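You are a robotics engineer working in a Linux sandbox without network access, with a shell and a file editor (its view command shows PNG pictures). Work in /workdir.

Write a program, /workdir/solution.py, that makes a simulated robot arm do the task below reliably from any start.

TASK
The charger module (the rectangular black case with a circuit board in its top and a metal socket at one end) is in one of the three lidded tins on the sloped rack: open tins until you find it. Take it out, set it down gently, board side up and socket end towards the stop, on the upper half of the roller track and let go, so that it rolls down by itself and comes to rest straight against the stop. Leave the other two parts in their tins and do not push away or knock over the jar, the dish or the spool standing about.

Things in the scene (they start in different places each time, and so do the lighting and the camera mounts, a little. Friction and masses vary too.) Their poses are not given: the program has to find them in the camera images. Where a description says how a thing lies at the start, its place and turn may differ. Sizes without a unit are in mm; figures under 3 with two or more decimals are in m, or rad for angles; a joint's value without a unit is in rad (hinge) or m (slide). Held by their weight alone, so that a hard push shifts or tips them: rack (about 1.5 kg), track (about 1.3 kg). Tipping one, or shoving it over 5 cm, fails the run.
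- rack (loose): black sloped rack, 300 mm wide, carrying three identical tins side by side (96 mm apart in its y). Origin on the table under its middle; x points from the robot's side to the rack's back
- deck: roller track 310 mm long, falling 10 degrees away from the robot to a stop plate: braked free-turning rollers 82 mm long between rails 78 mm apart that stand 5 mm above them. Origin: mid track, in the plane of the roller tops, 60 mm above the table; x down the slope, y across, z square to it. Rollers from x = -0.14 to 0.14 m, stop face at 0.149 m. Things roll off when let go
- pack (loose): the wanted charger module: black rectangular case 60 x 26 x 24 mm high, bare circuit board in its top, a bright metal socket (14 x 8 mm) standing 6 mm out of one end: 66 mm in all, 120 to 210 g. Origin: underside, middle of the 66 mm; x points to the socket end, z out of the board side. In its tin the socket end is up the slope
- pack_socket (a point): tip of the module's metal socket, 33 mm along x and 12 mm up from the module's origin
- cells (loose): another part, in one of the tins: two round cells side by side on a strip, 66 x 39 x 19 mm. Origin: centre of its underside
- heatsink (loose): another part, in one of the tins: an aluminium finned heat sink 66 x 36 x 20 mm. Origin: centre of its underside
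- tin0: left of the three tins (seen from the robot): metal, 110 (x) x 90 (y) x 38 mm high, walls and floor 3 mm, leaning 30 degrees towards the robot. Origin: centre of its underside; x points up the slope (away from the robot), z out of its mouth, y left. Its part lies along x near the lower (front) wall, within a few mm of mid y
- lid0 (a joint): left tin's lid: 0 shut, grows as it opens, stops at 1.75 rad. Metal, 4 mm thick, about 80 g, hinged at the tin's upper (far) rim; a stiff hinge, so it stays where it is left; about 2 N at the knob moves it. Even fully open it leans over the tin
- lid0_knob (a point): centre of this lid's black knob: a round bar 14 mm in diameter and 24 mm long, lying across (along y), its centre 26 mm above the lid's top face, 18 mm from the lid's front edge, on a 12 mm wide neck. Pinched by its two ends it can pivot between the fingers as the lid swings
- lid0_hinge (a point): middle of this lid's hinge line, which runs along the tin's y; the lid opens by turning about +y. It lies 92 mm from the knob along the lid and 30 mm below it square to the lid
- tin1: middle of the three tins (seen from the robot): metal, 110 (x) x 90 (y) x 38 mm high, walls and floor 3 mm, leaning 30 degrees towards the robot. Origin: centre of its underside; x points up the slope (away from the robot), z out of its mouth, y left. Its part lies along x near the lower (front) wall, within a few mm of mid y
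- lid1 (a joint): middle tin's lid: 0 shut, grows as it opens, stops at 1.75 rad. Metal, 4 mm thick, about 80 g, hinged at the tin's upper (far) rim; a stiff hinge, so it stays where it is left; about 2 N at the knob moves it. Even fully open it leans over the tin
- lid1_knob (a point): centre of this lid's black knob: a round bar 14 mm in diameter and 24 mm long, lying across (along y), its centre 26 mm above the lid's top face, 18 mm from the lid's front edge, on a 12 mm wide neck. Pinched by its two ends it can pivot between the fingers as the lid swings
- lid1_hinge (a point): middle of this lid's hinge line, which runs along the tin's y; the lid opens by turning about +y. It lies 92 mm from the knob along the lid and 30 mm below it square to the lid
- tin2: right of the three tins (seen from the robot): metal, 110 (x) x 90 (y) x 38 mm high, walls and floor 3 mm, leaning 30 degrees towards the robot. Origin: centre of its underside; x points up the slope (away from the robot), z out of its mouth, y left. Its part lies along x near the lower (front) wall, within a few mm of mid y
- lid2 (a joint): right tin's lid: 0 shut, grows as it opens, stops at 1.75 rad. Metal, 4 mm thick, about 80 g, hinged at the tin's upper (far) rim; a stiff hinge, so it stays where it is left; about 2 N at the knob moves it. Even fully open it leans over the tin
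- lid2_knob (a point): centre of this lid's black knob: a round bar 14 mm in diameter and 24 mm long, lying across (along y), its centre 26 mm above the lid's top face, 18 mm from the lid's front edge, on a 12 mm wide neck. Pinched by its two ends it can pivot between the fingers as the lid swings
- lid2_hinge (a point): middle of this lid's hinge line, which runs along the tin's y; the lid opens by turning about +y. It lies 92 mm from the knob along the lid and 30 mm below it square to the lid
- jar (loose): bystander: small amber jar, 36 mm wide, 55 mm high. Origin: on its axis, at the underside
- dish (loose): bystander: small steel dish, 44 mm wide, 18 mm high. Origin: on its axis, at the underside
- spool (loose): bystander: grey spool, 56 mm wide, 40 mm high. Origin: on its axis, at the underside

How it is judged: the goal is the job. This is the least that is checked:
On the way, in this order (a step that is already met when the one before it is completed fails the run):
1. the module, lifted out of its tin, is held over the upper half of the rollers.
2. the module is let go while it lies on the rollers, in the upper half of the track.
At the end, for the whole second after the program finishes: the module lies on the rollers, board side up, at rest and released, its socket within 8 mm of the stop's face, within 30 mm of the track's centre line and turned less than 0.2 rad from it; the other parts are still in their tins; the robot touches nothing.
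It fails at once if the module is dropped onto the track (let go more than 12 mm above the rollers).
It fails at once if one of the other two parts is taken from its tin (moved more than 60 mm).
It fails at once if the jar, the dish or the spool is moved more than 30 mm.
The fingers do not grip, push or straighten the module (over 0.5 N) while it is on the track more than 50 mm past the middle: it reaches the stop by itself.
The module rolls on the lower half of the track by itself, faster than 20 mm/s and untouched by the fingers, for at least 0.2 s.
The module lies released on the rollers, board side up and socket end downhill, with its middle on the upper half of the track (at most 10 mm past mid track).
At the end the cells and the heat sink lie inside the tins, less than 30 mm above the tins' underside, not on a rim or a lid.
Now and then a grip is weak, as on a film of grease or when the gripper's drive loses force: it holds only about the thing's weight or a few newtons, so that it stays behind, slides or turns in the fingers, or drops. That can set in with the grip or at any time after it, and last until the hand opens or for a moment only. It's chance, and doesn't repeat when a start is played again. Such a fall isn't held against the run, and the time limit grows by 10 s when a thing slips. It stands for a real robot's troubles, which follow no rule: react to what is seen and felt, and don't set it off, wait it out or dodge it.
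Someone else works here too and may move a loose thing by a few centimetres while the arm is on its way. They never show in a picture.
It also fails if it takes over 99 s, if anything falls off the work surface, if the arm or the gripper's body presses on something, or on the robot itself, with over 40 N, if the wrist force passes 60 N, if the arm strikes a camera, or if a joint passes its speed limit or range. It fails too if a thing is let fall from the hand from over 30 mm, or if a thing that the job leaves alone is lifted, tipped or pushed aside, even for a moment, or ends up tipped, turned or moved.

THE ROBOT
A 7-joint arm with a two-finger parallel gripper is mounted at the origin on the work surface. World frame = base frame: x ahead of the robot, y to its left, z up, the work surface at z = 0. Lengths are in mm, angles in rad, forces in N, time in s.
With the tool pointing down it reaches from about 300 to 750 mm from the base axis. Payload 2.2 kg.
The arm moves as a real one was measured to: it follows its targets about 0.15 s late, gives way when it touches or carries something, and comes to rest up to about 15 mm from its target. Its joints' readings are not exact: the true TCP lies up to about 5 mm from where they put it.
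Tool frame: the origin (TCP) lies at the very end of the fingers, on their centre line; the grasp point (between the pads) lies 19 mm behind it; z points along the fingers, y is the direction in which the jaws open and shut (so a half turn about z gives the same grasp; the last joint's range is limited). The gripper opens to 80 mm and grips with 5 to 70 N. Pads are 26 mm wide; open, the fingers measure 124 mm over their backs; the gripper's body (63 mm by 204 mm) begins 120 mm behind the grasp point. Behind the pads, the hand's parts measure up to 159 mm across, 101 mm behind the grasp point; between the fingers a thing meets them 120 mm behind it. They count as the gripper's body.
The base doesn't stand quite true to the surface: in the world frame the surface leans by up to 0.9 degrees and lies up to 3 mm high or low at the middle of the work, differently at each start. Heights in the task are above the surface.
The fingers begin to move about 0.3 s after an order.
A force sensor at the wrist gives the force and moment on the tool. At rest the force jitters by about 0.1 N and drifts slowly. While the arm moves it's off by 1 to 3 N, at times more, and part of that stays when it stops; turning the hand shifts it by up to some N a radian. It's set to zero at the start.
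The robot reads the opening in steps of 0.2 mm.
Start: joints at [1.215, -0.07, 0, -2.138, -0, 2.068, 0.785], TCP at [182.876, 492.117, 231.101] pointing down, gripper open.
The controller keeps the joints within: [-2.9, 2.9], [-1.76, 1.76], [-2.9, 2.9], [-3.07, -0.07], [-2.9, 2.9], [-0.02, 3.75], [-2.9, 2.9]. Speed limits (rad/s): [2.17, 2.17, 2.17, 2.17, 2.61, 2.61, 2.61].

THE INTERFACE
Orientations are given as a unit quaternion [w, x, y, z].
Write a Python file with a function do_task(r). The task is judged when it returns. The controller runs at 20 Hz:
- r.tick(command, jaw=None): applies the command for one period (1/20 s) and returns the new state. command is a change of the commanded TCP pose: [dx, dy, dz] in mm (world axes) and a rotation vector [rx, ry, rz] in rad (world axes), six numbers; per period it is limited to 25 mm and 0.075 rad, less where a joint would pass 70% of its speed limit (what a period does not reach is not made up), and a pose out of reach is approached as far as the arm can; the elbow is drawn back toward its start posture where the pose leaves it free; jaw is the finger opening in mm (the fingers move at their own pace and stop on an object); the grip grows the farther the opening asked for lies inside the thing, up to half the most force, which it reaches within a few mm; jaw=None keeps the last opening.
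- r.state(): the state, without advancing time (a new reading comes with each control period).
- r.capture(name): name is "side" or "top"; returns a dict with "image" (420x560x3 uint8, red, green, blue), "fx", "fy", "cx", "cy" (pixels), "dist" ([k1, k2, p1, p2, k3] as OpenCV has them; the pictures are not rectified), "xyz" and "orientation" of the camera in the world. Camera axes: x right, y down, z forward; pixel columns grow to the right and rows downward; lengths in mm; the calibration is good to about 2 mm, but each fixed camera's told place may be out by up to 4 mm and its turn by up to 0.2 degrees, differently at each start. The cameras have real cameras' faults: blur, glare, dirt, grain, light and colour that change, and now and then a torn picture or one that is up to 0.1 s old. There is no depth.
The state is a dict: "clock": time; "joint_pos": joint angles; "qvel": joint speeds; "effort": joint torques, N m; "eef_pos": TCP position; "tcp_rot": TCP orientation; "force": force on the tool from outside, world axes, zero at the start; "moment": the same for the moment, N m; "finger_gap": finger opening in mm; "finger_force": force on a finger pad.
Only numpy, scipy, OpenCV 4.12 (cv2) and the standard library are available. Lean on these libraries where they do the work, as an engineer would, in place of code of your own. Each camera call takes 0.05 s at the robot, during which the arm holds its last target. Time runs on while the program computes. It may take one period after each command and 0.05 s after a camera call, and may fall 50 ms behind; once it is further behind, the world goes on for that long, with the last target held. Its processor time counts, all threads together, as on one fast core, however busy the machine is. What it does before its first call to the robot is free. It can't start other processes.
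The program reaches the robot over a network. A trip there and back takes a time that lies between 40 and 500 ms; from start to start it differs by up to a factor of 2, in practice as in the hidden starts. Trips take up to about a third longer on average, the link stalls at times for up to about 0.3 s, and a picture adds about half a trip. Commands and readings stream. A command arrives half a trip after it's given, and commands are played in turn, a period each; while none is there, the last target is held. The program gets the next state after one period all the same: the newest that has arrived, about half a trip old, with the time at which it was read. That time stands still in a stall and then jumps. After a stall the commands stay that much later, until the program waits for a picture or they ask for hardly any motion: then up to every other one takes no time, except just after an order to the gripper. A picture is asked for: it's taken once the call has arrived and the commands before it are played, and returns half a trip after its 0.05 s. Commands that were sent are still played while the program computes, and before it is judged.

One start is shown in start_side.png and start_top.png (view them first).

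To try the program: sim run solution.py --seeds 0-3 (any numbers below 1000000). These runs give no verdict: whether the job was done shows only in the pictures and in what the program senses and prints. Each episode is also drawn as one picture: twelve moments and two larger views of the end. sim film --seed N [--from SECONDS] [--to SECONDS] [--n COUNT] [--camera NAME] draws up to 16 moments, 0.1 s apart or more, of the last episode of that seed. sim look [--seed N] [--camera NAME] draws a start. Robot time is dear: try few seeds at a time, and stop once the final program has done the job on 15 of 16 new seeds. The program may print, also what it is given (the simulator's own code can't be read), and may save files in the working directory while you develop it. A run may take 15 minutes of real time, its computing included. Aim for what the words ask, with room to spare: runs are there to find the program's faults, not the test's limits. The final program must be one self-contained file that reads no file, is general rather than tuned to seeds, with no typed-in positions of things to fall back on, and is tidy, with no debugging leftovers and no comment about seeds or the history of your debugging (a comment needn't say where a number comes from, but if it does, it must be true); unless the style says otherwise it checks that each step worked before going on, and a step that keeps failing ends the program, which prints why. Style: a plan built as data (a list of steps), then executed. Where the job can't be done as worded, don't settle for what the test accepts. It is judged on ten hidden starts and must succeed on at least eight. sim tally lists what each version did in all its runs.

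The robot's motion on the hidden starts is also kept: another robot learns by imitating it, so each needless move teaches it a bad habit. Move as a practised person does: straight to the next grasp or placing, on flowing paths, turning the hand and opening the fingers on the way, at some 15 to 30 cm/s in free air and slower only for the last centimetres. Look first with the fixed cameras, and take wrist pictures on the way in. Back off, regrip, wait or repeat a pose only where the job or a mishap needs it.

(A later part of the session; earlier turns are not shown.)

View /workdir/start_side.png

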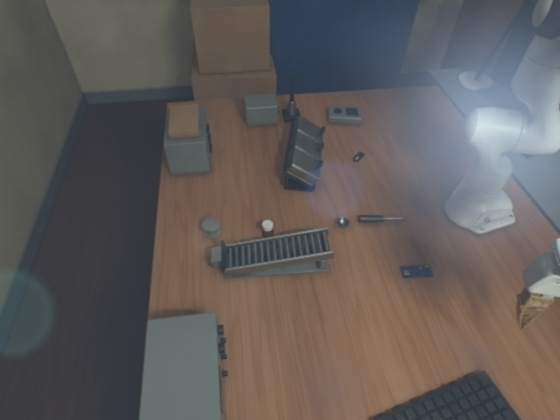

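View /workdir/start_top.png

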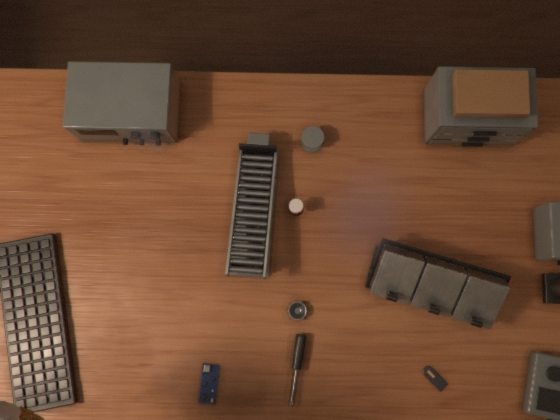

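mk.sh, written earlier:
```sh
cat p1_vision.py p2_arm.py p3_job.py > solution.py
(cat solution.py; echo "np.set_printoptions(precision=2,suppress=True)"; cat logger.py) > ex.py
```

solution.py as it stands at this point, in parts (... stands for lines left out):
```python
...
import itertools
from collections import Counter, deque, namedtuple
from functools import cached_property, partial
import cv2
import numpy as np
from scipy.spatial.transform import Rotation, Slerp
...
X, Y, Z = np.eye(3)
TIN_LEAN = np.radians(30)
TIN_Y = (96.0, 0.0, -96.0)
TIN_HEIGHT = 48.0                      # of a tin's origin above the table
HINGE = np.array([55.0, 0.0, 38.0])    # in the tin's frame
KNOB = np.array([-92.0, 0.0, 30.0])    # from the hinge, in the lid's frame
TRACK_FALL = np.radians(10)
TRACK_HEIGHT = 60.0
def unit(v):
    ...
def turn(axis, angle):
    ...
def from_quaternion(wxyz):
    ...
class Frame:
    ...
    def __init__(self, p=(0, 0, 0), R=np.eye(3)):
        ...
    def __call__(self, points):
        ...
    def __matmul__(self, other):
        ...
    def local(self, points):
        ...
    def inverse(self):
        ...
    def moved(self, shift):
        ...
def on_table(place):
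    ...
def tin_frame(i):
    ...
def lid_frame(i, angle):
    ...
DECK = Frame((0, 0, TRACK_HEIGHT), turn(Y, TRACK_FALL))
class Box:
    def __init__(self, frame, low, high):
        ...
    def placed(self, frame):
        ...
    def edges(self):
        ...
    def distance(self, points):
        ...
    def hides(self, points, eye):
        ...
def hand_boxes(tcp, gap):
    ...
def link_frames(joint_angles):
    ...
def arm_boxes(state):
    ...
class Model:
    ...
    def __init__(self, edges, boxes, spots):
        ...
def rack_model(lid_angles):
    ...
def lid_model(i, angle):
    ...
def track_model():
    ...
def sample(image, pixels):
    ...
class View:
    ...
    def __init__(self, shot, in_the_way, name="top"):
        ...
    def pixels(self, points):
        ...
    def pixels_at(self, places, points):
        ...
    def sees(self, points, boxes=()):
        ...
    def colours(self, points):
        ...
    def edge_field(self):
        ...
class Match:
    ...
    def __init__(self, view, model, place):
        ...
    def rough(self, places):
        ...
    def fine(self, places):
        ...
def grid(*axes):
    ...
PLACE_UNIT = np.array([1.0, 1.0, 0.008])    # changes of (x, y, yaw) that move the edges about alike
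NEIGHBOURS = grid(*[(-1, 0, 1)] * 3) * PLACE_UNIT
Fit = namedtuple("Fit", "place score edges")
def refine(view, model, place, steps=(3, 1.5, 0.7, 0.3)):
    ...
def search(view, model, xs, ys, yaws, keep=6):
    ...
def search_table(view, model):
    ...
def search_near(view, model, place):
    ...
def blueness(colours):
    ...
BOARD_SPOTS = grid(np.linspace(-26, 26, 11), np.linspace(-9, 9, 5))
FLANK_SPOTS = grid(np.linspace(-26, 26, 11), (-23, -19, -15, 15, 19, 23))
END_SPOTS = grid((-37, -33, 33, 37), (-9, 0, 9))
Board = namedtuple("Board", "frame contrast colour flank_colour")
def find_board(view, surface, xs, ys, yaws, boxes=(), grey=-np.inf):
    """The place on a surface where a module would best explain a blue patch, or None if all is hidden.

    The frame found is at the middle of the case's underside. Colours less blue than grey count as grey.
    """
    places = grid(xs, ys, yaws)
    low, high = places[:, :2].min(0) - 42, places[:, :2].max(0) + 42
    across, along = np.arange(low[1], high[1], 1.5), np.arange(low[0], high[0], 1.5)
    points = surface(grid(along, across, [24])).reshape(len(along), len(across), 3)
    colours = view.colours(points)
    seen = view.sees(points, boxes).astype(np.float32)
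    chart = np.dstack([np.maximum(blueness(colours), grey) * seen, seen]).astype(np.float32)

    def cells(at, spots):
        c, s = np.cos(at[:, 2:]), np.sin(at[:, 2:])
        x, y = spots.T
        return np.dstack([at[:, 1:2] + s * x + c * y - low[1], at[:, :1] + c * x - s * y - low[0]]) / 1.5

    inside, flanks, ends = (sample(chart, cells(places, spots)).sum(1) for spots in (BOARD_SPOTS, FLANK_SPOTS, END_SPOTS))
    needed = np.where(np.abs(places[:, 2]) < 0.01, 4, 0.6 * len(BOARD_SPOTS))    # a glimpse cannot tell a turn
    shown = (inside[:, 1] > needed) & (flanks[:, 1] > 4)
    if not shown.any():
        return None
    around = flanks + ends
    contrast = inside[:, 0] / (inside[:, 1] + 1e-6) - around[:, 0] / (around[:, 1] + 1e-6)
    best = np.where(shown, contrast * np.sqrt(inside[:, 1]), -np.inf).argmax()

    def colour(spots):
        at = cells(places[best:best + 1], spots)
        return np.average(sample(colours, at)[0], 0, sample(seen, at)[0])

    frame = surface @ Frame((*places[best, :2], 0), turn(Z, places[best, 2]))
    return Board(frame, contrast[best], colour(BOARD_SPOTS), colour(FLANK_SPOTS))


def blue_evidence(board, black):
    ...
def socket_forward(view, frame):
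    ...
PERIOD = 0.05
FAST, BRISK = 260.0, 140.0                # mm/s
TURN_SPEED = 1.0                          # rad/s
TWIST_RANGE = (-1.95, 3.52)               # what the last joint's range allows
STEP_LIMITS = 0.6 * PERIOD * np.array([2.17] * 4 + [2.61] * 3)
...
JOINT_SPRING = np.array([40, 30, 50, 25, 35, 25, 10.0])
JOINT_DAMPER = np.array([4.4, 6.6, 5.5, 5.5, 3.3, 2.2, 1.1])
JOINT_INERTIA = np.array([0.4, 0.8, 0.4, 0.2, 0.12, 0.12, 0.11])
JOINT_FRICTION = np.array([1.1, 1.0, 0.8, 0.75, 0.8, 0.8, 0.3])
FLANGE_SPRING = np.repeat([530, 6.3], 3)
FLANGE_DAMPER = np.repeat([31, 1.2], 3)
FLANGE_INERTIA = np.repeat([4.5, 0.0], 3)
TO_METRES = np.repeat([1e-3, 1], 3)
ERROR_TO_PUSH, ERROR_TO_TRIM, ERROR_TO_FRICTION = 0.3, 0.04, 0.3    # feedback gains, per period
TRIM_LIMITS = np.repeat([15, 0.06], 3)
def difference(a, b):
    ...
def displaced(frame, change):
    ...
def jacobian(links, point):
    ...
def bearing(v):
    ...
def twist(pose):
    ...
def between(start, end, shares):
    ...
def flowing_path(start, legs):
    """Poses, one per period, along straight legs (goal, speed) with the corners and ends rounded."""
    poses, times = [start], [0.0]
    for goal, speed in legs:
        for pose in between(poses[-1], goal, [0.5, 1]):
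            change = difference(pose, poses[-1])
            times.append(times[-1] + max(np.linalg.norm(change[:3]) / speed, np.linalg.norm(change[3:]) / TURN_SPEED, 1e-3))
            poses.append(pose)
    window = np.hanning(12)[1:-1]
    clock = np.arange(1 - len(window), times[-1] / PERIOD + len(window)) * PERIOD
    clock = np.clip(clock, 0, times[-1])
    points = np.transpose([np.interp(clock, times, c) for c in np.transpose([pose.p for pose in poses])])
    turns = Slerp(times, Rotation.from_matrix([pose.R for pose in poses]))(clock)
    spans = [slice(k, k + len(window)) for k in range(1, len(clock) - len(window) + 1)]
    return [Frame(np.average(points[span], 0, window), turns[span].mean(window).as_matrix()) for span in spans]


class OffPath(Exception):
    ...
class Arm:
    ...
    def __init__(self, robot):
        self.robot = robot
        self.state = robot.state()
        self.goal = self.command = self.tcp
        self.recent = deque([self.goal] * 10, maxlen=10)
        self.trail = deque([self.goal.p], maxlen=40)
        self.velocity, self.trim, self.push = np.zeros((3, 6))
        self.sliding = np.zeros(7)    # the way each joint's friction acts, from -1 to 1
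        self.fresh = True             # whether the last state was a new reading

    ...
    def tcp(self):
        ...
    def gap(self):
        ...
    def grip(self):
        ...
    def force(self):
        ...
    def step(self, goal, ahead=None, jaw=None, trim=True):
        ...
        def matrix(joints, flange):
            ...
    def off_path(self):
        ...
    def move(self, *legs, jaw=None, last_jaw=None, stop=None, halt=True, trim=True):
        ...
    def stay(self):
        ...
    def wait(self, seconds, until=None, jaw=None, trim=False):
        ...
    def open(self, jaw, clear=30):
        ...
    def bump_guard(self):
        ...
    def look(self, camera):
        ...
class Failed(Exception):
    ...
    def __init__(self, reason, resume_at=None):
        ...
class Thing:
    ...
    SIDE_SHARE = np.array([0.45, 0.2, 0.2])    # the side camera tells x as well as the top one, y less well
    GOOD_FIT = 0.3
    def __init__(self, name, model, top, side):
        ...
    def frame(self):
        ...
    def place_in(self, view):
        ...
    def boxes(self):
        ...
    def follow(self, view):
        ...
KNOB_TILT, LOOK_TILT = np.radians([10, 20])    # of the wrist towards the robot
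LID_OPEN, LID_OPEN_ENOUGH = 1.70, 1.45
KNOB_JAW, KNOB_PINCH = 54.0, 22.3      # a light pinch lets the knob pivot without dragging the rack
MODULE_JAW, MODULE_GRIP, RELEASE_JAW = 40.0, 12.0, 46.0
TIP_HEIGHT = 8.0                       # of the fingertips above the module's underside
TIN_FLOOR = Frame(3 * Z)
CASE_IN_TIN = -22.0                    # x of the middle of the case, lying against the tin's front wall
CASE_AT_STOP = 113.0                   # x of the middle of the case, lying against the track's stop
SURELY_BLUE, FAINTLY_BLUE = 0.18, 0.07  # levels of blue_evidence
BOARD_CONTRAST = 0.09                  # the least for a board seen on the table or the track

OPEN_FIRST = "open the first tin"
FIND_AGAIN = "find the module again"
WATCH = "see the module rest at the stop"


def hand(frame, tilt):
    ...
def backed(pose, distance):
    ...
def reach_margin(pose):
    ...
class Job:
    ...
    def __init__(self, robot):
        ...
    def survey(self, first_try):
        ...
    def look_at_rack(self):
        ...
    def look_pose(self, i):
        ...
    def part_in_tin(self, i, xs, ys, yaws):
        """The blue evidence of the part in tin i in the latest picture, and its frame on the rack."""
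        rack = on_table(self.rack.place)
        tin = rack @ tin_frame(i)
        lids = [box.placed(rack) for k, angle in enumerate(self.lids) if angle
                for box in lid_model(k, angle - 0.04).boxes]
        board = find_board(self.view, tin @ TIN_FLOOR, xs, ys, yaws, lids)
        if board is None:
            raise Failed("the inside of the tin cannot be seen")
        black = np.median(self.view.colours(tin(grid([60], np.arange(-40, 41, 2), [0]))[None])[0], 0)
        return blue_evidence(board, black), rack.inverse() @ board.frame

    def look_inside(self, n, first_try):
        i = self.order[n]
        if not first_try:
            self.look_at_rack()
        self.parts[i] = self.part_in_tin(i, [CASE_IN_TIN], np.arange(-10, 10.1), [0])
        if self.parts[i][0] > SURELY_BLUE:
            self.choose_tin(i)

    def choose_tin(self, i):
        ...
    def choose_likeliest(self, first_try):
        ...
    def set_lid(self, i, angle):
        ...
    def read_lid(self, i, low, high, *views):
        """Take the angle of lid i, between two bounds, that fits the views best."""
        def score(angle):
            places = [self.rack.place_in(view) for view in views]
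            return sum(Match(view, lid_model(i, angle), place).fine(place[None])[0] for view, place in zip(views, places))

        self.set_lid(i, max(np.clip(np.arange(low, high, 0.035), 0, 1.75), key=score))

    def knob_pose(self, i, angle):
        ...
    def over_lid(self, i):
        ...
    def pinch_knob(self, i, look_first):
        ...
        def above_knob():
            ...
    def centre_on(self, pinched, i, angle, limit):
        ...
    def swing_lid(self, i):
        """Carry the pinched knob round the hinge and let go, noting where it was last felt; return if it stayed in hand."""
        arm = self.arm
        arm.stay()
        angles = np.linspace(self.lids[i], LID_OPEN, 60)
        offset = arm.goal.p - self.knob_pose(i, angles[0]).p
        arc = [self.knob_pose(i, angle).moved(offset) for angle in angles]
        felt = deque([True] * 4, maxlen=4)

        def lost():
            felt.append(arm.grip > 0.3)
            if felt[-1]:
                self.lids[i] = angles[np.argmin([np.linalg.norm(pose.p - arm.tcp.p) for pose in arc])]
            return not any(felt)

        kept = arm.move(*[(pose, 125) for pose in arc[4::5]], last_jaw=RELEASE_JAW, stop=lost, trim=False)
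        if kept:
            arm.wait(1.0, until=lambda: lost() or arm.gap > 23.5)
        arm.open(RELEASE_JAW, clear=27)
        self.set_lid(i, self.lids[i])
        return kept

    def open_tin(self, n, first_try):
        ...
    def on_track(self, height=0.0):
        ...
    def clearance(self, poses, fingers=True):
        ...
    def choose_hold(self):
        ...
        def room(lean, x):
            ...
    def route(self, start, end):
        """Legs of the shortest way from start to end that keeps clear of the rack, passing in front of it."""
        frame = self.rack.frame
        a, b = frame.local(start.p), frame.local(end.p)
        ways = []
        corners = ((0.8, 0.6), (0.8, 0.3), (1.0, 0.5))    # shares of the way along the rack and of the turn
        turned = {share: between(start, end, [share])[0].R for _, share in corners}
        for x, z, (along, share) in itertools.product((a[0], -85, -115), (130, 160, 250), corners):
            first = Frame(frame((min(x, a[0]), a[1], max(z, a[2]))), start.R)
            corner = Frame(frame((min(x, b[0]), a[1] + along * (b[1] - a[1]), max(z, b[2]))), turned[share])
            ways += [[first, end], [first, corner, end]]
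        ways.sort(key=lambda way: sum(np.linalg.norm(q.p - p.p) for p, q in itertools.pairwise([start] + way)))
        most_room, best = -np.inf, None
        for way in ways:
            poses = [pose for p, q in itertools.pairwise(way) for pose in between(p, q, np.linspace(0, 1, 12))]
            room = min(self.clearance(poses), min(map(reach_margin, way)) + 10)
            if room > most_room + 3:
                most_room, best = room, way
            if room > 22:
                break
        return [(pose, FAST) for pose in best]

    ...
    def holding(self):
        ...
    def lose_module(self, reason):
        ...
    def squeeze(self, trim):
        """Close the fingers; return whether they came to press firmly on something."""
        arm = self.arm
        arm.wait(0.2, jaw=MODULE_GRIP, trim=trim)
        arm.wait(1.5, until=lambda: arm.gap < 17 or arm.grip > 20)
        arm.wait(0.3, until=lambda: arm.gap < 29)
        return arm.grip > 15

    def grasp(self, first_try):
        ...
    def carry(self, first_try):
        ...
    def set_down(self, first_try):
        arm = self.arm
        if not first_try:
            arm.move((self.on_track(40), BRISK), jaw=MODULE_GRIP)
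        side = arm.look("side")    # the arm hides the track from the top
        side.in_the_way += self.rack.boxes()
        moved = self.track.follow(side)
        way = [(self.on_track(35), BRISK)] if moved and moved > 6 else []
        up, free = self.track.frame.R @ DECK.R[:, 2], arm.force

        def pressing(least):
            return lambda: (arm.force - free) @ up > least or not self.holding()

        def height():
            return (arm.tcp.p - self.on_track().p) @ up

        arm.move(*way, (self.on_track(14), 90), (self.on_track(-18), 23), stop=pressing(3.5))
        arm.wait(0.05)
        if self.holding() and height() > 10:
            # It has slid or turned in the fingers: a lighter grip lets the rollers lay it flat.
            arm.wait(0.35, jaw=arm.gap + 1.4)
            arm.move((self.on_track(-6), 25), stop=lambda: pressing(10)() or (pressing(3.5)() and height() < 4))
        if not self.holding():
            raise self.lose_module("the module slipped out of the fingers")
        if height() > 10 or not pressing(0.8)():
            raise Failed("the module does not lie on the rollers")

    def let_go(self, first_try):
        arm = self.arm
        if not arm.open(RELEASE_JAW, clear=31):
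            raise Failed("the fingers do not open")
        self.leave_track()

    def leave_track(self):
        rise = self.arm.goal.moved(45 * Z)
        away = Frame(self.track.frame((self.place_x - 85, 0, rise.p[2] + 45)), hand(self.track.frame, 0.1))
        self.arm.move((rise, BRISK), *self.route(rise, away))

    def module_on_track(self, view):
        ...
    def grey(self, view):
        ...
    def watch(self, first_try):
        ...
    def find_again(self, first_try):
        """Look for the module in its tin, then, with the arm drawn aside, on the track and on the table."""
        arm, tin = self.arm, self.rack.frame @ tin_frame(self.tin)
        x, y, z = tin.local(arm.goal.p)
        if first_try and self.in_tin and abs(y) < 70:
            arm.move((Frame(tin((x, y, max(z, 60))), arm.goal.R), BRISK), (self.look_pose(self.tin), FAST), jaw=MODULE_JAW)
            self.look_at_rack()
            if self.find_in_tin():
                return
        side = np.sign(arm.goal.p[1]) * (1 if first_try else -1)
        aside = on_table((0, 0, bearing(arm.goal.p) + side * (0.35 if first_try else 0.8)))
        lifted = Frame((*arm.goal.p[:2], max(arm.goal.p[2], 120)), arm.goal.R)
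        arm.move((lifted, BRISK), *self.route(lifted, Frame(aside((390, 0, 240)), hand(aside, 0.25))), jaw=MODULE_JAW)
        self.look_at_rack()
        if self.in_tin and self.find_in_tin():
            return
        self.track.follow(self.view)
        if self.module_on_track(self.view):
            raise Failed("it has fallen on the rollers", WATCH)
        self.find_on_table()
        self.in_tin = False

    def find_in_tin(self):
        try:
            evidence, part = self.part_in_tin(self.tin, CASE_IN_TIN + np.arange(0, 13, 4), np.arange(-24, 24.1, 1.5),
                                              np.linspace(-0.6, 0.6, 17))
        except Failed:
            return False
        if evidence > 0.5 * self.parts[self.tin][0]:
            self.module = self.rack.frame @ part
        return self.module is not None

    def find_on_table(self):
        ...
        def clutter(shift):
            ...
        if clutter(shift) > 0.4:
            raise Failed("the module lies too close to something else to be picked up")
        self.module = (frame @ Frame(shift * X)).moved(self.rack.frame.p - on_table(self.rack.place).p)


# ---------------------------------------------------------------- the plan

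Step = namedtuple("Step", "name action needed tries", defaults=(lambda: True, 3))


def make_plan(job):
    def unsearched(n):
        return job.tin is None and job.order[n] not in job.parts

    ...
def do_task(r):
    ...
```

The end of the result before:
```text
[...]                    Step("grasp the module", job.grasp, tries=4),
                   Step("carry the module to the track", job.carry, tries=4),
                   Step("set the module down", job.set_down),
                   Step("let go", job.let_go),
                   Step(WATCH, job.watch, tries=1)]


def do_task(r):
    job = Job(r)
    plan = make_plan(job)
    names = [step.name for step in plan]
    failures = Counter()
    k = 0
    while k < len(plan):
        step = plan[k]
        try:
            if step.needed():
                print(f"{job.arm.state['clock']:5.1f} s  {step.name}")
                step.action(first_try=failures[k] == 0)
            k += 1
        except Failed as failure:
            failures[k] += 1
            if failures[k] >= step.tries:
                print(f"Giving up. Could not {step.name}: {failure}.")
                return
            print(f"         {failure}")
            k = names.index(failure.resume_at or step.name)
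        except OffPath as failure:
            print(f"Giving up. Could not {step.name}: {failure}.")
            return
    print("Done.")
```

```bash
cd /workdir; python3 - <<'E'
s=open('solution.py').read()
def rep(a,b):
    global s
    assert s.count(a)==1,a
    s=s.replace(a,b)
rep('''        arm.wait(1.5, until=lambda: arm.gap < 17 or arm.grip > 20)
        arm.wait(0.3, until=lambda: arm.gap < 29)
''','''        arm.wait(1.5, until=lambda: arm.gap < 29 or arm.grip > 20)
        arm.wait(0.4, until=lambda: arm.gap < 17 or arm.grip > 30)
''')
rep('''        if board is None:
            raise Failed("the inside of the tin cannot be seen")
''','''        if board is None:
            return None
''')
rep('''and its frame on the rack."""''','''and its frame on the rack.

        None if the inside of the tin is hidden.
        """''')
rep('''        if not first_try:
            self.look_at_rack()
        self.parts[i] = self.part_in_tin(i, [CASE_IN_TIN], np.arange(-10, 10.1), [0])
''','''        part = self.part_in_tin(i, [CASE_IN_TIN], np.arange(-10, 10.1), [0])
        # A part that the lid hides stays in doubt until the other tins have been seen.
        self.parts[i] = part or (DOUBTFULLY_BLUE, tin_frame(i) @ TIN_FLOOR @ Frame(CASE_IN_TIN * X))
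''')
rep('''SURELY_BLUE, FAINTLY_BLUE = 0.18, 0.07  # levels of blue_evidence
''','''FAINTLY_BLUE, DOUBTFULLY_BLUE, SURELY_BLUE = 0.07, 0.14, 0.18    # levels of blue_evidence
''')
a=s.index('        try:\n            evidence, part');b=s.index('        return self.module is not None')
s=s[:a]+'''        part = self.part_in_tin(self.tin, CASE_IN_TIN + np.arange(0, 13, 4), np.arange(-24, 24.1, 1.5),
                                np.linspace(-0.6, 0.6, 17))
        if part and part[0] > max(0.5 * self.parts[self.tin][0], DOUBTFULLY_BLUE):
            self.module = self.rack.frame @ part[1]
'''+s[b:]
rep('''        most_room, best = -np.inf, None
''','''        enough = min(22, self.clearance([end]) - 2)
        most_room, best = -np.inf, None
''')
rep("            if room > 22:\n                break","            if room > enough:\n                best = way\n                break")
rep('''            times.append(times[-1] + max(np.linalg.norm(change[:3]) / speed, np.linalg.norm(change[3:]) / TURN_SPEED, 1e-3))
''','''            duration = max(np.linalg.norm(change[:3]) / speed, np.linalg.norm(change[3:]) / TURN_SPEED, 1e-3)
            times.append(times[-1] + duration)
''')
rep('''    inside, flanks, ends = (sample(chart, cells(places, spots)).sum(1) for spots in (BOARD_SPOTS, FLANK_SPOTS, END_SPOTS))
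''','''    inside, flanks, ends = (sample(chart, cells(places, spots)).sum(1)
                            for spots in (BOARD_SPOTS, FLANK_SPOTS, END_SPOTS))
''')
rep('''            places = [self.rack.place_in(view) for view in views]
            return sum(Match(view, lid_model(i, angle), place).fine(place[None])[0] for view, place in zip(views, places))
''','''            return sum(Match(view, lid_model(i, angle), place).fine(place[None])[0] for view, place in pictures)
''')
rep('''that fits the views best."""
''','''that fits the views best."""
        pictures = [(view, self.rack.place_in(view)) for view in views]

''')
rep('''"""Carry the pinched knob round the hinge and let go, noting where it was last felt; return if it stayed in hand."""''','''"""Carry the knob round the hinge and let go, noting where it was last felt; return if it stayed in hand."""''')
rep('''            arm.move((Frame(tin((x, y, max(z, 60))), arm.goal.R), BRISK), (self.look_pose(self.tin), FAST), jaw=MODULE_JAW)
''','''            out = Frame(tin((x, y, max(z, 60))), arm.goal.R)
            arm.move((out, BRISK), (self.look_pose(self.tin), FAST), jaw=MODULE_JAW)
''')
rep('''        self.leave_track()

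    def leave_track(self):
        rise = self.arm.goal.moved(45 * Z)''','''        rise = arm.goal.moved(45 * Z)''')
rep("        self.arm.move((rise, BRISK)","        arm.move((rise, BRISK)")
rep('''        self.recent = deque([self.goal] * 10, maxlen=10)
        self.trail = deque([self.goal.p], maxlen=40)
''','''        self.recent = deque([self.goal] * 10, maxlen=10)    # goals the arm may still be heading for
        self.trail = deque([self.goal.p], maxlen=40)        # places it may still be near, even after a stall
''')
rep('''Step = namedtuple(''','''# A step's action is called as action(first_try), if needed() holds, and raises Failed when it did not work.
Step = namedtuple(''')
open('solution.py','w').write(s)
E
awk 'length>120' solution.py; grep -n -i -E "dbg|seed" solution.py; sed -n 1,20p solution.py; sim run solution.py --seeds 100-107
```

```text
"""Find the charger module in three lidded tins and let it roll down the roller track.

Lengths are in mm, angles in rad, forces in N. The rack and the track are found by fitting
wire-frame models to the pictures of both fixed cameras. The job is a list of steps (see
`make_plan`); each step checks its own result and is tried again when that check fails.
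"""
import itertools
from collections import Counter, deque, namedtuple
from functools import cached_property, partial

import cv2
import numpy as np
from scipy.spatial.transform import Rotation, Slerp

cv2.setNumThreads(1)

# ---------------------------------------------------------------- geometry

X, Y, Z = np.eye(3)
TIN_LEAN = np.radians(30)
seed 100: ran (31.41 s, 1.63 s of it while the program computed)
  peaks (forces smoothed over 0.04 s; joint_speed as a share of its limit): {'wrist_N': 9.62, 'joint_speed': 0.65}
  printed:
      0.0 s  find the rack and the track
      0.3 s  open the first tin
      9.0 s  look into the first tin
      9.0 s  open the second tin
     15.1 s  look into the second tin
     15.1 s  open the third tin
     21.2 s  look into the third tin
     21.2 s  grasp the module
     23.6 s  carry the module to the track
     25.8 s  set the module down
     27.6 s  let go
     29.4 s  see the module rest at the stop
             it rests at x 111 mm, y 4 mm, turned 0.00 rad
    Done.
seed 101: ran (27.92 s, 1.59 s of it while the program computed)
  peaks (forces smoothed over 0.04 s; joint_speed as a share of its limit): {'wrist_N': 4.65, 'joint_speed': 0.57}
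  printed:
      0.0 s  find the rack and the track
      0.3 s  open the first tin
     10.6 s  look into the first tin
     10.6 s  open the second tin
     16.7 s  look into the second tin
     16.7 s  grasp the module
     19.0 s  carry the module to the track
     21.5 s  set the module down
     23.9 s  let go
     25.7 s  see the module rest at the stop
             it rests at x 111 mm, y 2 mm, turned 0.00 rad
    Done.
seed 102: ran (26.66 s, 1.52 s of it while the program computed)
  peaks (forces smoothed over 0.04 s; joint_speed as a share of its limit): {'wrist_N': 8.36, 'joint_speed': 0.53}; upsets: ['track was moved 26 mm at 19.8 s']
  printed:
      0.0 s  find the rack and the track
      0.4 s  open the first tin
      9.3 s  look into the first tin
      9.3 s  open the second tin
     15.5 s  look into the second tin
     15.5 s  grasp the module
     17.9 s  carry the module to the track
     20.6 s  set the module down
     22.7 s  let go
     24.6 s  see the module rest at the stop
             it rests at x 111 mm, y 10 mm, turned 0.00 rad
    Done.
seed 103: ran (21.95 s, 1.57 s of it while the program computed)
  peaks (forces smoothed over 0.04 s; joint_speed as a share of its limit): {'wrist_N': 5.74, 'joint_speed': 0.62}; upsets: ['track was moved 18 mm at 2.9 s']
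  printed:
      0.0 s  find the rack and the track
      0.3 s  open the first tin
     10.8 s  look into the first tin
     10.8 s  grasp the module
     13.1 s  carry the module to the track
     15.9 s  set the module down
     17.6 s  let go
     19.4 s  see the module rest at the stop
             it rests at x 114 mm, y 8 mm, turned 0.00 rad
    Done.
seed 104: ran (30.51 s, 1.6 s of it while the program computed)
  peaks (forces smoothed over 0.04 s; joint_speed as a share of its limit): {'wrist_N': 4.19, 'joint_speed': 0.69}
  printed:
      0.0 s  find the rack and the track
      0.3 s  open the first tin
      8.9 s  look into the first tin
      8.9 s  open the second tin
     14.9 s  look into the second tin
     14.9 s  open the third tin
     20.9 s  look into the third tin
     20.9 s  grasp the module
     23.3 s  carry the module to the track
     25.3 s  set the module down
     26.9 s  let go
     28.6 s  see the module rest at the stop
             it rests at x 111 mm, y 10 mm, turned -0.00 rad
    Done.
seed 105: ran (31.95 s, 1.67 s of it while the program computed)
  peaks (forces smoothed over 0.04 s; joint_speed as a share of its limit): {'wrist_N': 7.18, 'joint_speed': 0.54}; upsets: ['track was moved 29 mm at 25.6 s']
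  printed:
      0.0 s  find the rack and the track
      0.3 s  open the first tin
      8.9 s  look into the first tin
      8.9 s  open the second tin
     15.4 s  look into the second tin
     15.4 s  open the third tin
     21.6 s  look into the third tin
     21.6 s  grasp the module
     24.1 s  carry the module to the track
     26.0 s  set the module down
     28.2 s  let go
     30.0 s  see the module rest at the stop
             it rests at x 111 mm, y 4 mm, turned 0.00 rad
    Done.
seed 106: ran (33.93 s, 1.62 s of it while the program computed)
  peaks (forces smoothed over 0.04 s; joint_speed as a share of its limit): {'wrist_N': 9.25, 'joint_speed': 0.6}
  printed:
      0.0 s  find the rack and the track
      0.3 s  open the first tin
     11.2 s  look into the first tin
     11.2 s  open the second tin
     17.3 s  look into the second tin
     17.3 s  open the third tin
     23.7 s  look into the third tin
     23.7 s  grasp the module
     26.0 s  carry the module to the track
     28.5 s  set the module down
     30.2 s  let go
     31.9 s  see the module rest at the stop
             it rests at x 114 mm, y 0 mm, turned -0.00 rad
    Done.
seed 107: ran (32.57 s, 1.82 s of it while the program computed)
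  peaks (forces smoothed over 0.04 s; joint_speed as a share of its limit): {'wrist_N': 5.25, 'joint_speed': 0.7}
  printed:
      0.0 s  find the rack and the track
      0.4 s  open the first tin
      9.6 s  look into the first tin
      9.6 s  open the second tin
     15.7 s  look into the second tin
     15.7 s  open the third tin
     21.9 s  look into the third tin
     21.9 s  grasp the module
     24.3 s  carry the module to the track
     26.9 s  set the module down
     28.4 s  let go
     30.2 s  see the module rest at the stop
             it rests at x 114 mm, y 2 mm, turned 0.00 rad
    Done.
seed 100 drawn, picture: /workdir/pics/film_61_100.png
seed 101 drawn, picture: /workdir/pics/film_61_101.png
seed 102 drawn, picture: /workdir/pics/film_61_102.png
seed 103 drawn, picture: /workdir/pics/film_61_103.png
seed 104 drawn, picture: /workdir/pics/film_61_104.png
seed 105 drawn, picture: /workdir/pics/film_61_105.png
seed 106 drawn, picture: /workdir/pics/film_61_106.png
seed 107 drawn, picture: /workdir/pics/film_61_107.png
8 run
```

```bash
cd /workdir; sim run solution.py --seeds 108-115 > out3.txt; grep -E "^seed .*(ran|stopped)|peaks|Done|Giving|^             [a-z]" out3.txt; python3 - <<'E'
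import cv2,glob,numpy as np
ims=[]
for s in range(100,116):
    im=cv2.imread(sorted(glob.glob(f'pics/film_*_{s}.png'))[-1]);t=im[675+60:675+380,60:540].copy();cv2.putText(t,str(s),(5,310),0,.8,(0,255,255),2);ims.append(t)
cv2.imwrite('z.png',np.vstack([np.hstack(ims[i*4:i*4+4]) for i in range(4)]))
E
sim film --seed 104 --from 22.5 --to 28.5 --n 16
```

View /workdir/z.png

```text
seed 108: ran (32.85 s, 1.66 s of it while the program computed)
  peaks (forces smoothed over 0.04 s; joint_speed as a share of its limit): {'wrist_N': 5.18, 'joint_speed': 0.6}; upsets: ['track was moved 27 mm at 26.3 s']
             it rests at x 111 mm, y 6 mm, turned -0.00 rad
    Done.
seed 109: ran (22.65 s, 1.44 s of it while the program computed)
  peaks (forces smoothed over 0.04 s; joint_speed as a share of its limit): {'wrist_N': 6.86, 'joint_speed': 0.53}
             it rests at x 111 mm, y -6 mm, turned -0.00 rad
    Done.
seed 110: ran (21.27 s, 1.46 s of it while the program computed)
  peaks (forces smoothed over 0.04 s; joint_speed as a share of its limit): {'wrist_N': 8.45, 'joint_speed': 0.56}
             it rests at x 111 mm, y 2 mm, turned 0.00 rad
    Done.
seed 111: ran (26.27 s, 1.72 s of it while the program computed)
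  peaks (forces smoothed over 0.04 s; joint_speed as a share of its limit): {'wrist_N': 9.12, 'joint_speed': 0.71}
             it rests at x 111 mm, y 2 mm, turned -0.00 rad
    Done.
seed 112: ran (31.96 s, 1.62 s of it while the program computed)
  peaks (forces smoothed over 0.04 s; joint_speed as a share of its limit): {'wrist_N': 4.24, 'joint_speed': 0.52}
             it rests at x 111 mm, y 10 mm, turned -0.08 rad
    Done.
seed 113: ran (20.72 s, 1.37 s of it while the program computed)
  peaks (forces smoothed over 0.04 s; joint_speed as a share of its limit): {'wrist_N': 8.61, 'joint_speed': 0.54}
             it rests at x 114 mm, y 8 mm, turned -0.00 rad
    Done.
seed 114: ran (28.09 s, 1.5 s of it while the program computed)
  peaks (forces smoothed over 0.04 s; joint_speed as a share of its limit): {'wrist_N': 7.14, 'joint_speed': 0.48}
             it rests at x 111 mm, y -6 mm, turned 0.00 rad
    Done.
seed 115: ran (28.62 s, 1.57 s of it while the program computed)
  peaks (forces smoothed over 0.04 s; joint_speed as a share of its limit): {'wrist_N': 8.6, 'joint_speed': 0.55}
             it rests at x 111 mm, y -0 mm, turned 0.08 rad
    Done.
picture: /workdir/pics/part_0_104.png
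```

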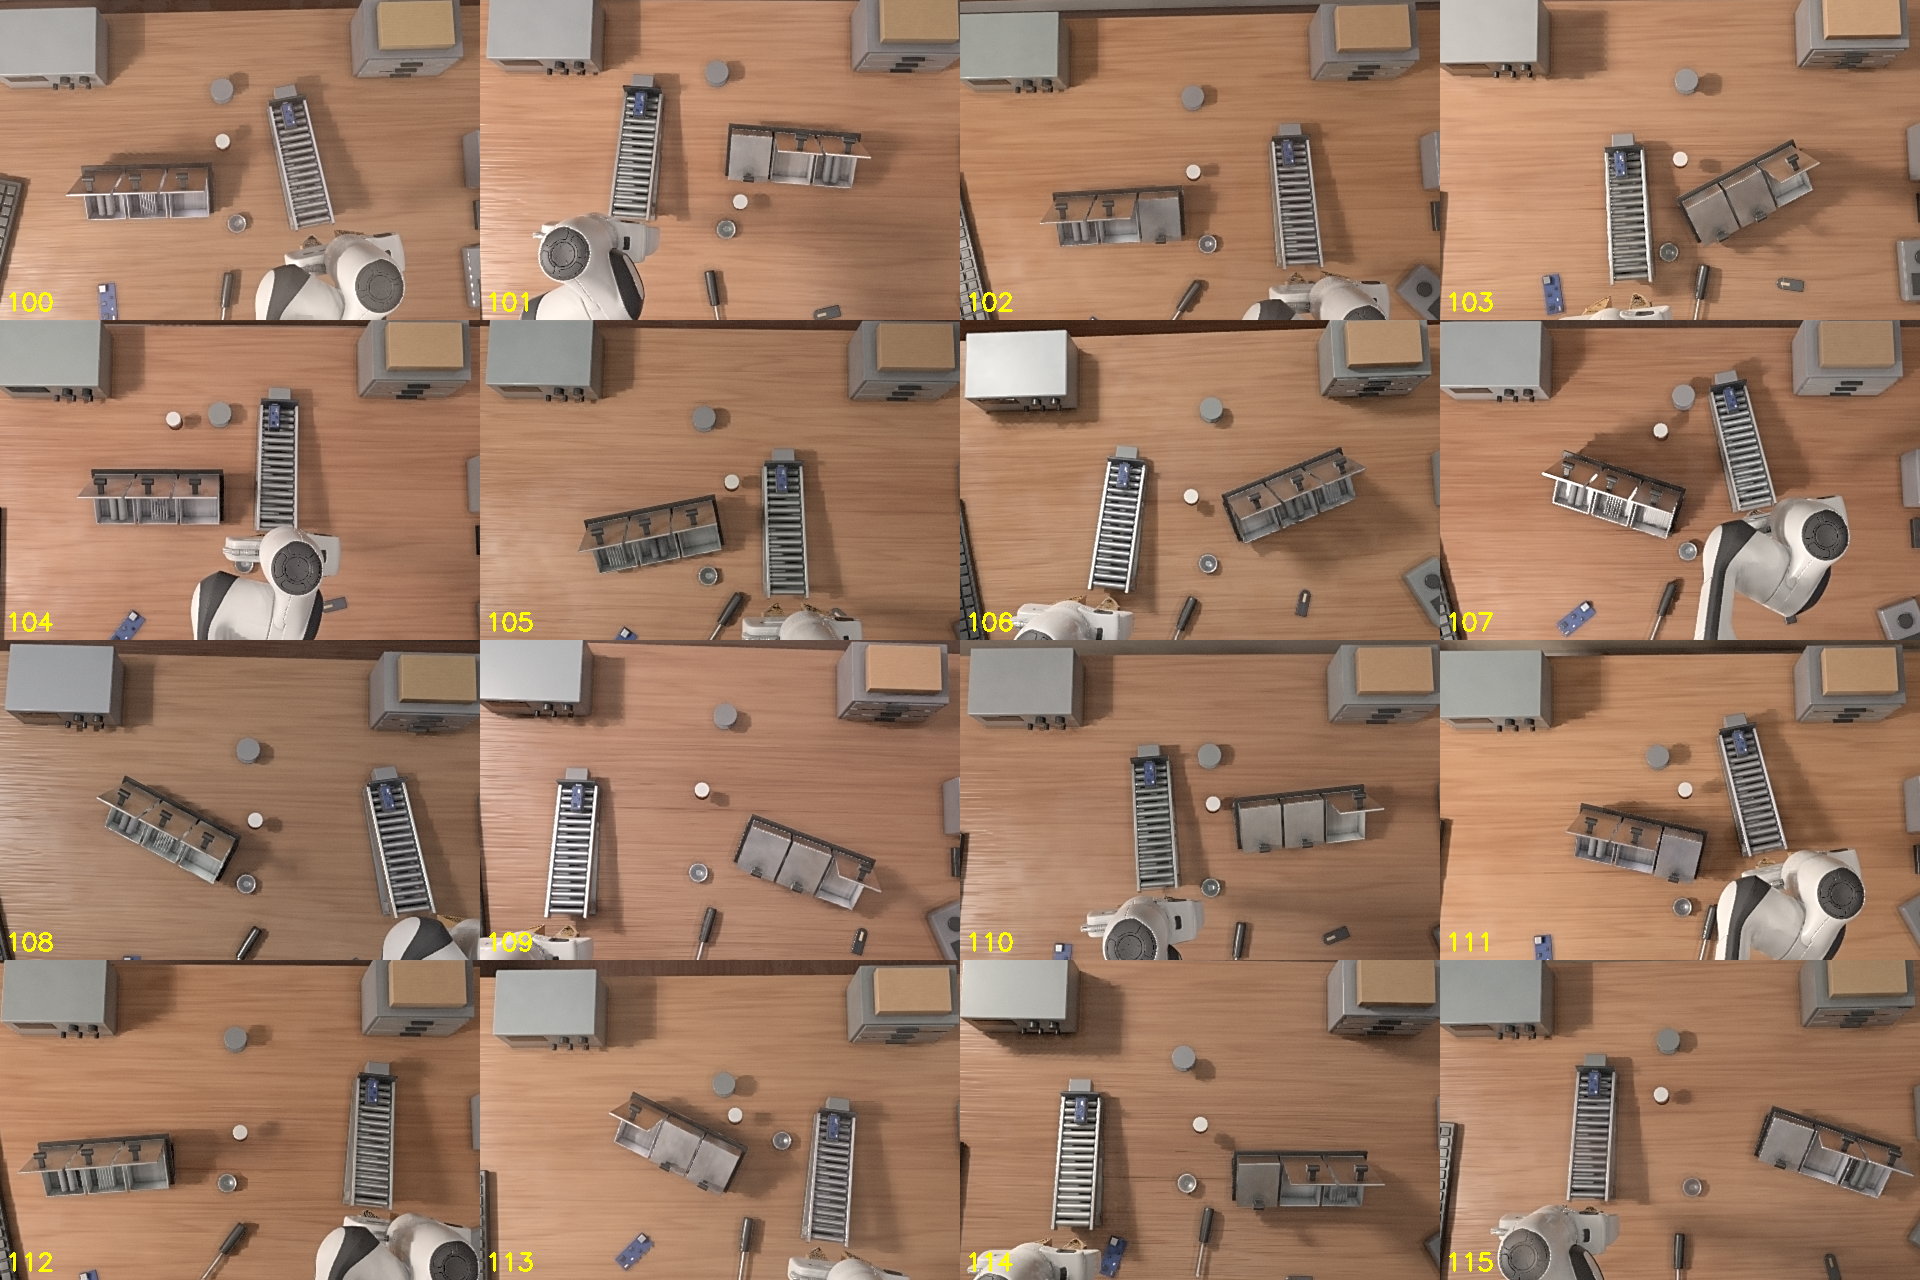

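View /workdir/pics/part_0_104.png

```bash
cd /workdir; sim tally; mkdir -p dev; mv a?.py e?.py ex*.py id?.py t?.py v?.py p?_*.py u.py plot.py grab.py drop.py inject.py lay.py slid.py logger.py mk.sh out?.txt fits.pkl m_*.png z*.png data logs dev/; rm -rf __pycache__; ls
```

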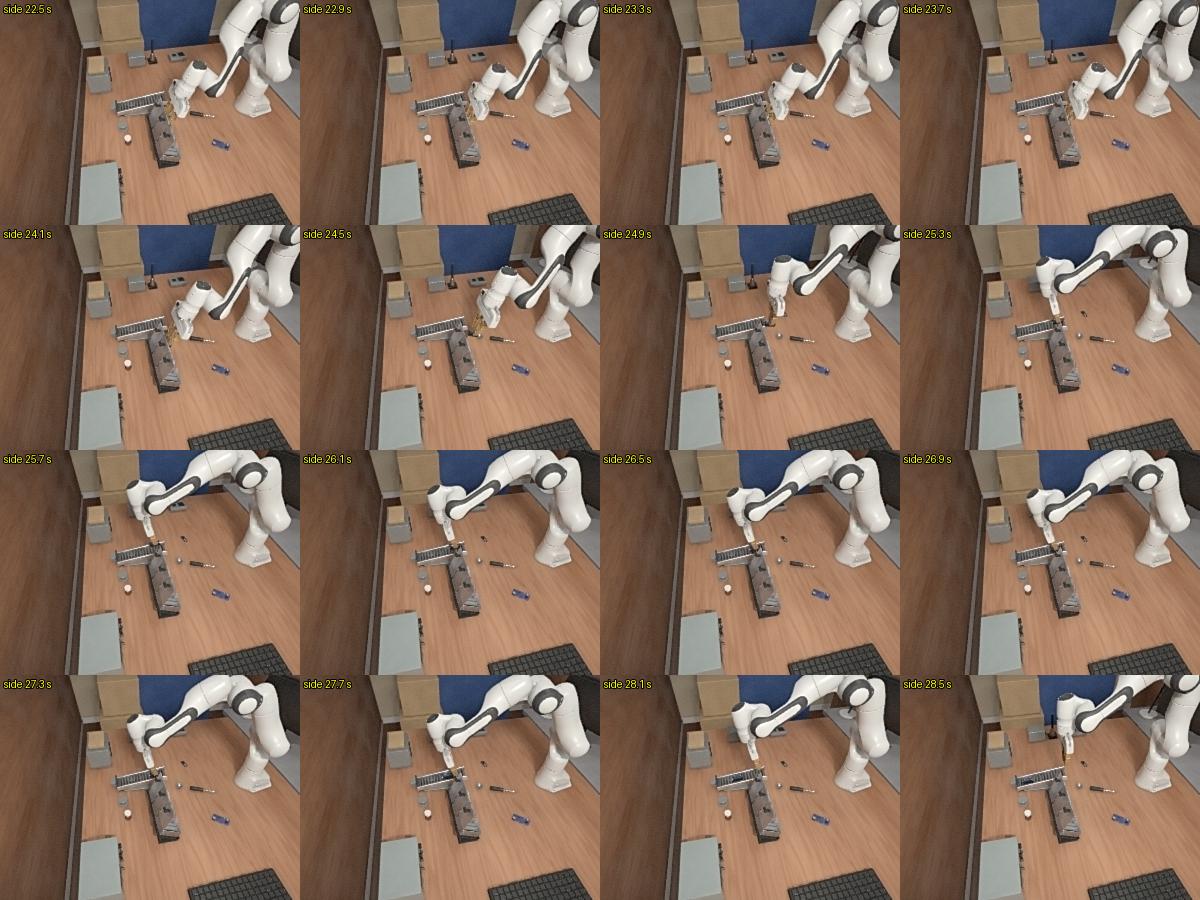

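```text
versions 1-7: 31 runs
version 8, ex2.py: 1 runs, on seeds 17; peak wrist force 8 N, highest fall 7 mm, largest shift of a thing to be left alone 3 mm
version 9, ex2.py: 1 runs, on seeds 19; peak wrist force 9 N, highest fall 22 mm, largest shift of a thing to be left alone 27 mm
version 10, ex2.py: 1 runs, on seeds 14; peak wrist force 5 N, highest fall 0 mm, largest shift of a thing to be left alone 1 mm
version 11, ex2.py: 1 runs, on seeds 17; peak wrist force 8 N, highest fall 5 mm, largest shift of a thing to be left alone 3 mm
version 12, ex2.py: 1 runs, on seeds 17; peak wrist force 7 N, highest fall 97 mm, largest shift of a thing to be left alone 2 mm
version 13, ex2.py: 1 runs, on seeds 14; peak wrist force 6 N, highest fall 0 mm, largest shift of a thing to be left alone 1 mm
version 14, ex.py: 12 runs, on seeds 22-33; peak wrist force 13 N, highest fall 0 mm, largest shift of a thing to be left alone 5 mm
version 15, ex2.py: 1 runs, on seeds 17; peak wrist force 9 N, highest fall 0 mm, largest shift of a thing to be left alone 3 mm
version 16, ex2.py: 1 runs, on seeds 19; peak wrist force 7 N, highest fall 2 mm, largest shift of a thing to be left alone 3 mm
version 17, ex2.py: 1 runs, on seeds 17; peak wrist force 8 N, highest fall 0 mm, largest shift of a thing to be left alone 3 mm
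version 18, ex2.py: 1 runs, on seeds 12; peak wrist force 4 N, highest fall 97 mm, largest shift of a thing to be left alone 0 mm
version 19, solution.py as it stands: 16 runs, on seeds 100-115; peak wrist force 10 N, highest fall 0 mm, largest shift of a thing to be left alone 6 mm
dev
pics
solution.py
start_side.png
start_top.png
mv: cannot stat 'ex.py': No such file or directory
```

```bash
cd /workdir; ls dev | head -50 | tr '\n' ' '; cat > dev/shift.py <<'E'
import sys;sys.path.insert(0,'/workdir')
from solution import *
import pickle,glob,os
np.set_printoptions(precision=1,suppress=True,linewidth=220)
for k in list(range(12,20))+list(range(26,38))+[40,41]:
    d=pickle.load(open(f'dev/logs/r{k}.pkl','rb'));S=d['shots'];L=d['L']
    V=[View(s,arm_boxes(s['state']),s['name']) for s in S];p=search_table(V[0],rack_model([0]*3)).place;F=on_table(p);ang=[0,0,0];out=[]
    for s,v in list(zip(S,V))[3:]:
        if v.name!='top': continue
        t=L[s['k']-1]['tag']
        if 'open_tin' in t: ang[int(np.argmin(abs(F.local(s['state']['eef_pos'])[1]-np.array(TIN_Y))))]=1.64
        elif s is not S[-1]: continue
        q=search_near(v,rack_model(ang),p).place;e=F.local(on_table(q)([(0,96,0),(0,-96,0)]))-[(0,96,0),(0,-96,0)]
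        out.append(f"{np.argwhere(ang).ravel()} x{e[:,0]} y{e[0,1]:.1f}")
    # anything else that changed: bystanders between first and last picture
    print(k,' | '.join(out))
E
OMP_NUM_THREADS=1 python3 -B dev/shift.py; grep -hE "^seed.*ran|dbg knob" dev/out1.txt dev/out2.txt | awk '/^seed/{printf "\n%s ",$2;next}{sub(/.*\[/,"");sub(/\].*/,"");printf "| %s ",$2}'
```

```text
a1.py a2.py a3.py a4.py a5.py a6.py a7.py a8.py a9.py data drop.py e1.py e2.py e3.py ex.py ex2.py fits.pkl grab.py id1.py id2.py id3.py id4.py inject.py lay.py logger.py logs m_side.png m_top.png mk.sh out1.txt out2.txt out3.txt p1_vision.py p2_arm.py p3_job.py plot.py slid.py t1.py t2.py t3.py u.py v0.py v1.py v2.py z.png z2.png z_flange.png z_tcp.png 12 [0] x[ 0.6 -0.5] y1.5 | [0] x[ 0.3 -0.8] y1.6
13 [2] x[ 0.5 -0.2] y0.7 | [2] x[ 0.4 -0.4] y0.5
14 [0] x[-0.4  0.1] y-0.5 | [0 1] x[-0.7 -0.4] y-0.7 | [0 1] x[-0.5 -0.5] y-0.7
15 [2] x[0.  0.1] y-0.8 | [1 2] x[0.4 0.5] y-1.0 | [0 1 2] x[1.3 0.7] y-0.8 | [0 1 2] x[1.3 0.7] y-0.8
16 [2] x[1.5 0.5] y2.8 | [2] x[2.1 1.4] y3.0
17 [2] x[1.7 0.8] y2.8 | [1 2] x[2.2 0.5] y3.1 | [1 2] x[2.2 0.5] y3.1
18 [2] x[0.1 0.1] y-0.3 | [1 2] x[-0.9  0.2] y-0.4 | [0 1 2] x[-0.7  0.5] y-1.0 | [0 1 2] x[-0.8  0.4] y-1.1
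19 [0] x[ 0.1 -0.7] y0.7 | [0 1] x[ 0.4 -1. ] y0.7 | [0 1 2] x[ 0.6 -1.1] y1.2 | [0 1 2] x[ 0.6 -1.1] y1.2
26 [2] x[0.4 0.3] y-0.1 | [2] x[0.3 0.2] y-0.4
27 [2] x[ 1.  -0.2] y0.9 | [2] x[0.8 0. ] y0.9
28 [0] x[-0.9  0.8] y-0.4 | [0 1] x[-1.1  0.3] y-1.1 | [0 1] x[-0.8  0.6] y-1.1
29 [0] x[ 0.5 -0.3] y1.0 | [0 1] x[ 0.8 -0.6] y1.2 | [0 1] x[ 0.7 -0.7] y0.3
30 [2] x[1.1 3.7] y1.5 | [2] x[0.8 4. ] y1.5
31 [0] x[-0.8 -0.2] y-0.3 | [0 1] x[-0.6 -0.2] y0.1 | [0 1] x[-0.6 -0.2] y0.1
32 [0] x[-1.3 -0.3] y0.0 | [0 1] x[-1.9  0.4] y-0.8 | [0 1 2] x[-1.4 -0.3] y-1.5 | [0 1 2] x[-1.6  0.1] y-1.8
33 [0] x[-0.1  0.4] y0.7 | [0 1] x[-0.2  0.3] y-0.3 | [0 1 2] x[-0.   0.5] y0.4 | [0 1 2] x[-0.3  0.2] y0.4
34 [0] x[-0.8 -0. ] y-0.0 | [0] x[-0.6  0. ] y-0.0
35 [2] x[ 0.4 -0.8] y0.4 | [2] x[ 0.6 -0.7] y-0.3
36 [2] x[ 2.5 -0.3] y2.4 | [1 2] x[ 2.6 -0.2] y2.8 | [0 1 2] x[ 2.5 -1.5] y4.1 | [0 1 2] x[ 2.2 -1.2] y4.1
37 [2] x[-0.2 -0.5] y0.5 | [1 2] x[-0.2  0.2] y-0.0 | [0 1 2] x[ 0.1 -0.3] y-0.4 | [0 1 2] x[ 0.4 -0.1] y-0.3
40 [0] x[ 1.4 -0.6] y1.1 | [0] x[ 1.2 -0.5] y1.1
41 [2] x[-0.1 -0.4] y0.3 | [1 2] x[-0.4 -0.4] y0.3 | [1 2] x[-0.4 -0.4] y0.3

14: | -5.89 
15: | -0.44 | 0.27 
16: | 0.63 | 0.97 | 0.06 
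17: | -3.54 
18: | -3.2 | -2.08 
19: | -4.37 
20: | 1.13 | 0.48 | 0.44 
21: | -3.86 | -0.75 | 0.02 
22: | -3.91 
23: | 0.38 | 1.12 
24: | -5.84 
25: | -1.38 | 0.18 
26: | -0.57 | 1.11 
27: | -1.9 
28: | -3.48 | -0.7 | 0.92 
29: | 0.18 | 0.18 | 0.47 
30: | 1.62 
31: | -3.13 
32: | -4.31 | -2.35 | 1.89 
33: | -3.14 | -0.25 | 1.12
```

```bash
cd /workdir && python3 -m py_compile solution.py && wc -l solution.py && grep -n "^import\|^from" solution.py && (grep -n -i "seed\|debug\|open(" solution.py || echo "no seed/debug/file access") ; rm -rf __pycache__; sim tally | tail -40
```

```text
1118 solution.py
7:import itertools
8:from collections import Counter, deque, namedtuple
9:from functools import cached_property, partial
11:import cv2
12:import numpy as np
13:from scipy.spatial.transform import Rotation, Slerp
573:    def open(self, jaw, clear=30):
793:        arm.open(KNOB_JAW)
822:        arm.open(RELEASE_JAW, clear=27)
930:                arm.open(MODULE_JAW)
937:        arm.open(MODULE_JAW + 4, clear=MODULE_JAW + 1)
981:        if not arm.open(RELEASE_JAW, clear=31):
versions 1-7: 31 runs
version 8, ex2.py: 1 runs, on seeds 17; peak wrist force 8 N, highest fall 7 mm, largest shift of a thing to be left alone 3 mm
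version 9, ex2.py: 1 runs, on seeds 19; peak wrist force 9 N, highest fall 22 mm, largest shift of a thing to be left alone 27 mm
version 10, ex2.py: 1 runs, on seeds 14; peak wrist force 5 N, highest fall 0 mm, largest shift of a thing to be left alone 1 mm
version 11, ex2.py: 1 runs, on seeds 17; peak wrist force 8 N, highest fall 5 mm, largest shift of a thing to be left alone 3 mm
version 12, ex2.py: 1 runs, on seeds 17; peak wrist force 7 N, highest fall 97 mm, largest shift of a thing to be left alone 2 mm
version 13, ex2.py: 1 runs, on seeds 14; peak wrist force 6 N, highest fall 0 mm, largest shift of a thing to be left alone 1 mm
version 14, ex.py: 12 runs, on seeds 22-33; peak wrist force 13 N, highest fall 0 mm, largest shift of a thing to be left alone 5 mm
version 15, ex2.py: 1 runs, on seeds 17; peak wrist force 9 N, highest fall 0 mm, largest shift of a thing to be left alone 3 mm
version 16, ex2.py: 1 runs, on seeds 19; peak wrist force 7 N, highest fall 2 mm, largest shift of a thing to be left alone 3 mm
version 17, ex2.py: 1 runs, on seeds 17; peak wrist force 8 N, highest fall 0 mm, largest shift of a thing to be left alone 3 mm
version 18, ex2.py: 1 runs, on seeds 12; peak wrist force 4 N, highest fall 97 mm, largest shift of a thing to be left alone 0 mm
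version 19, solution.py as it stands: 16 runs, on seeds 100-115; peak wrist force 10 N, highest fall 0 mm, largest shift of a thing to be left alone 6 mm
```

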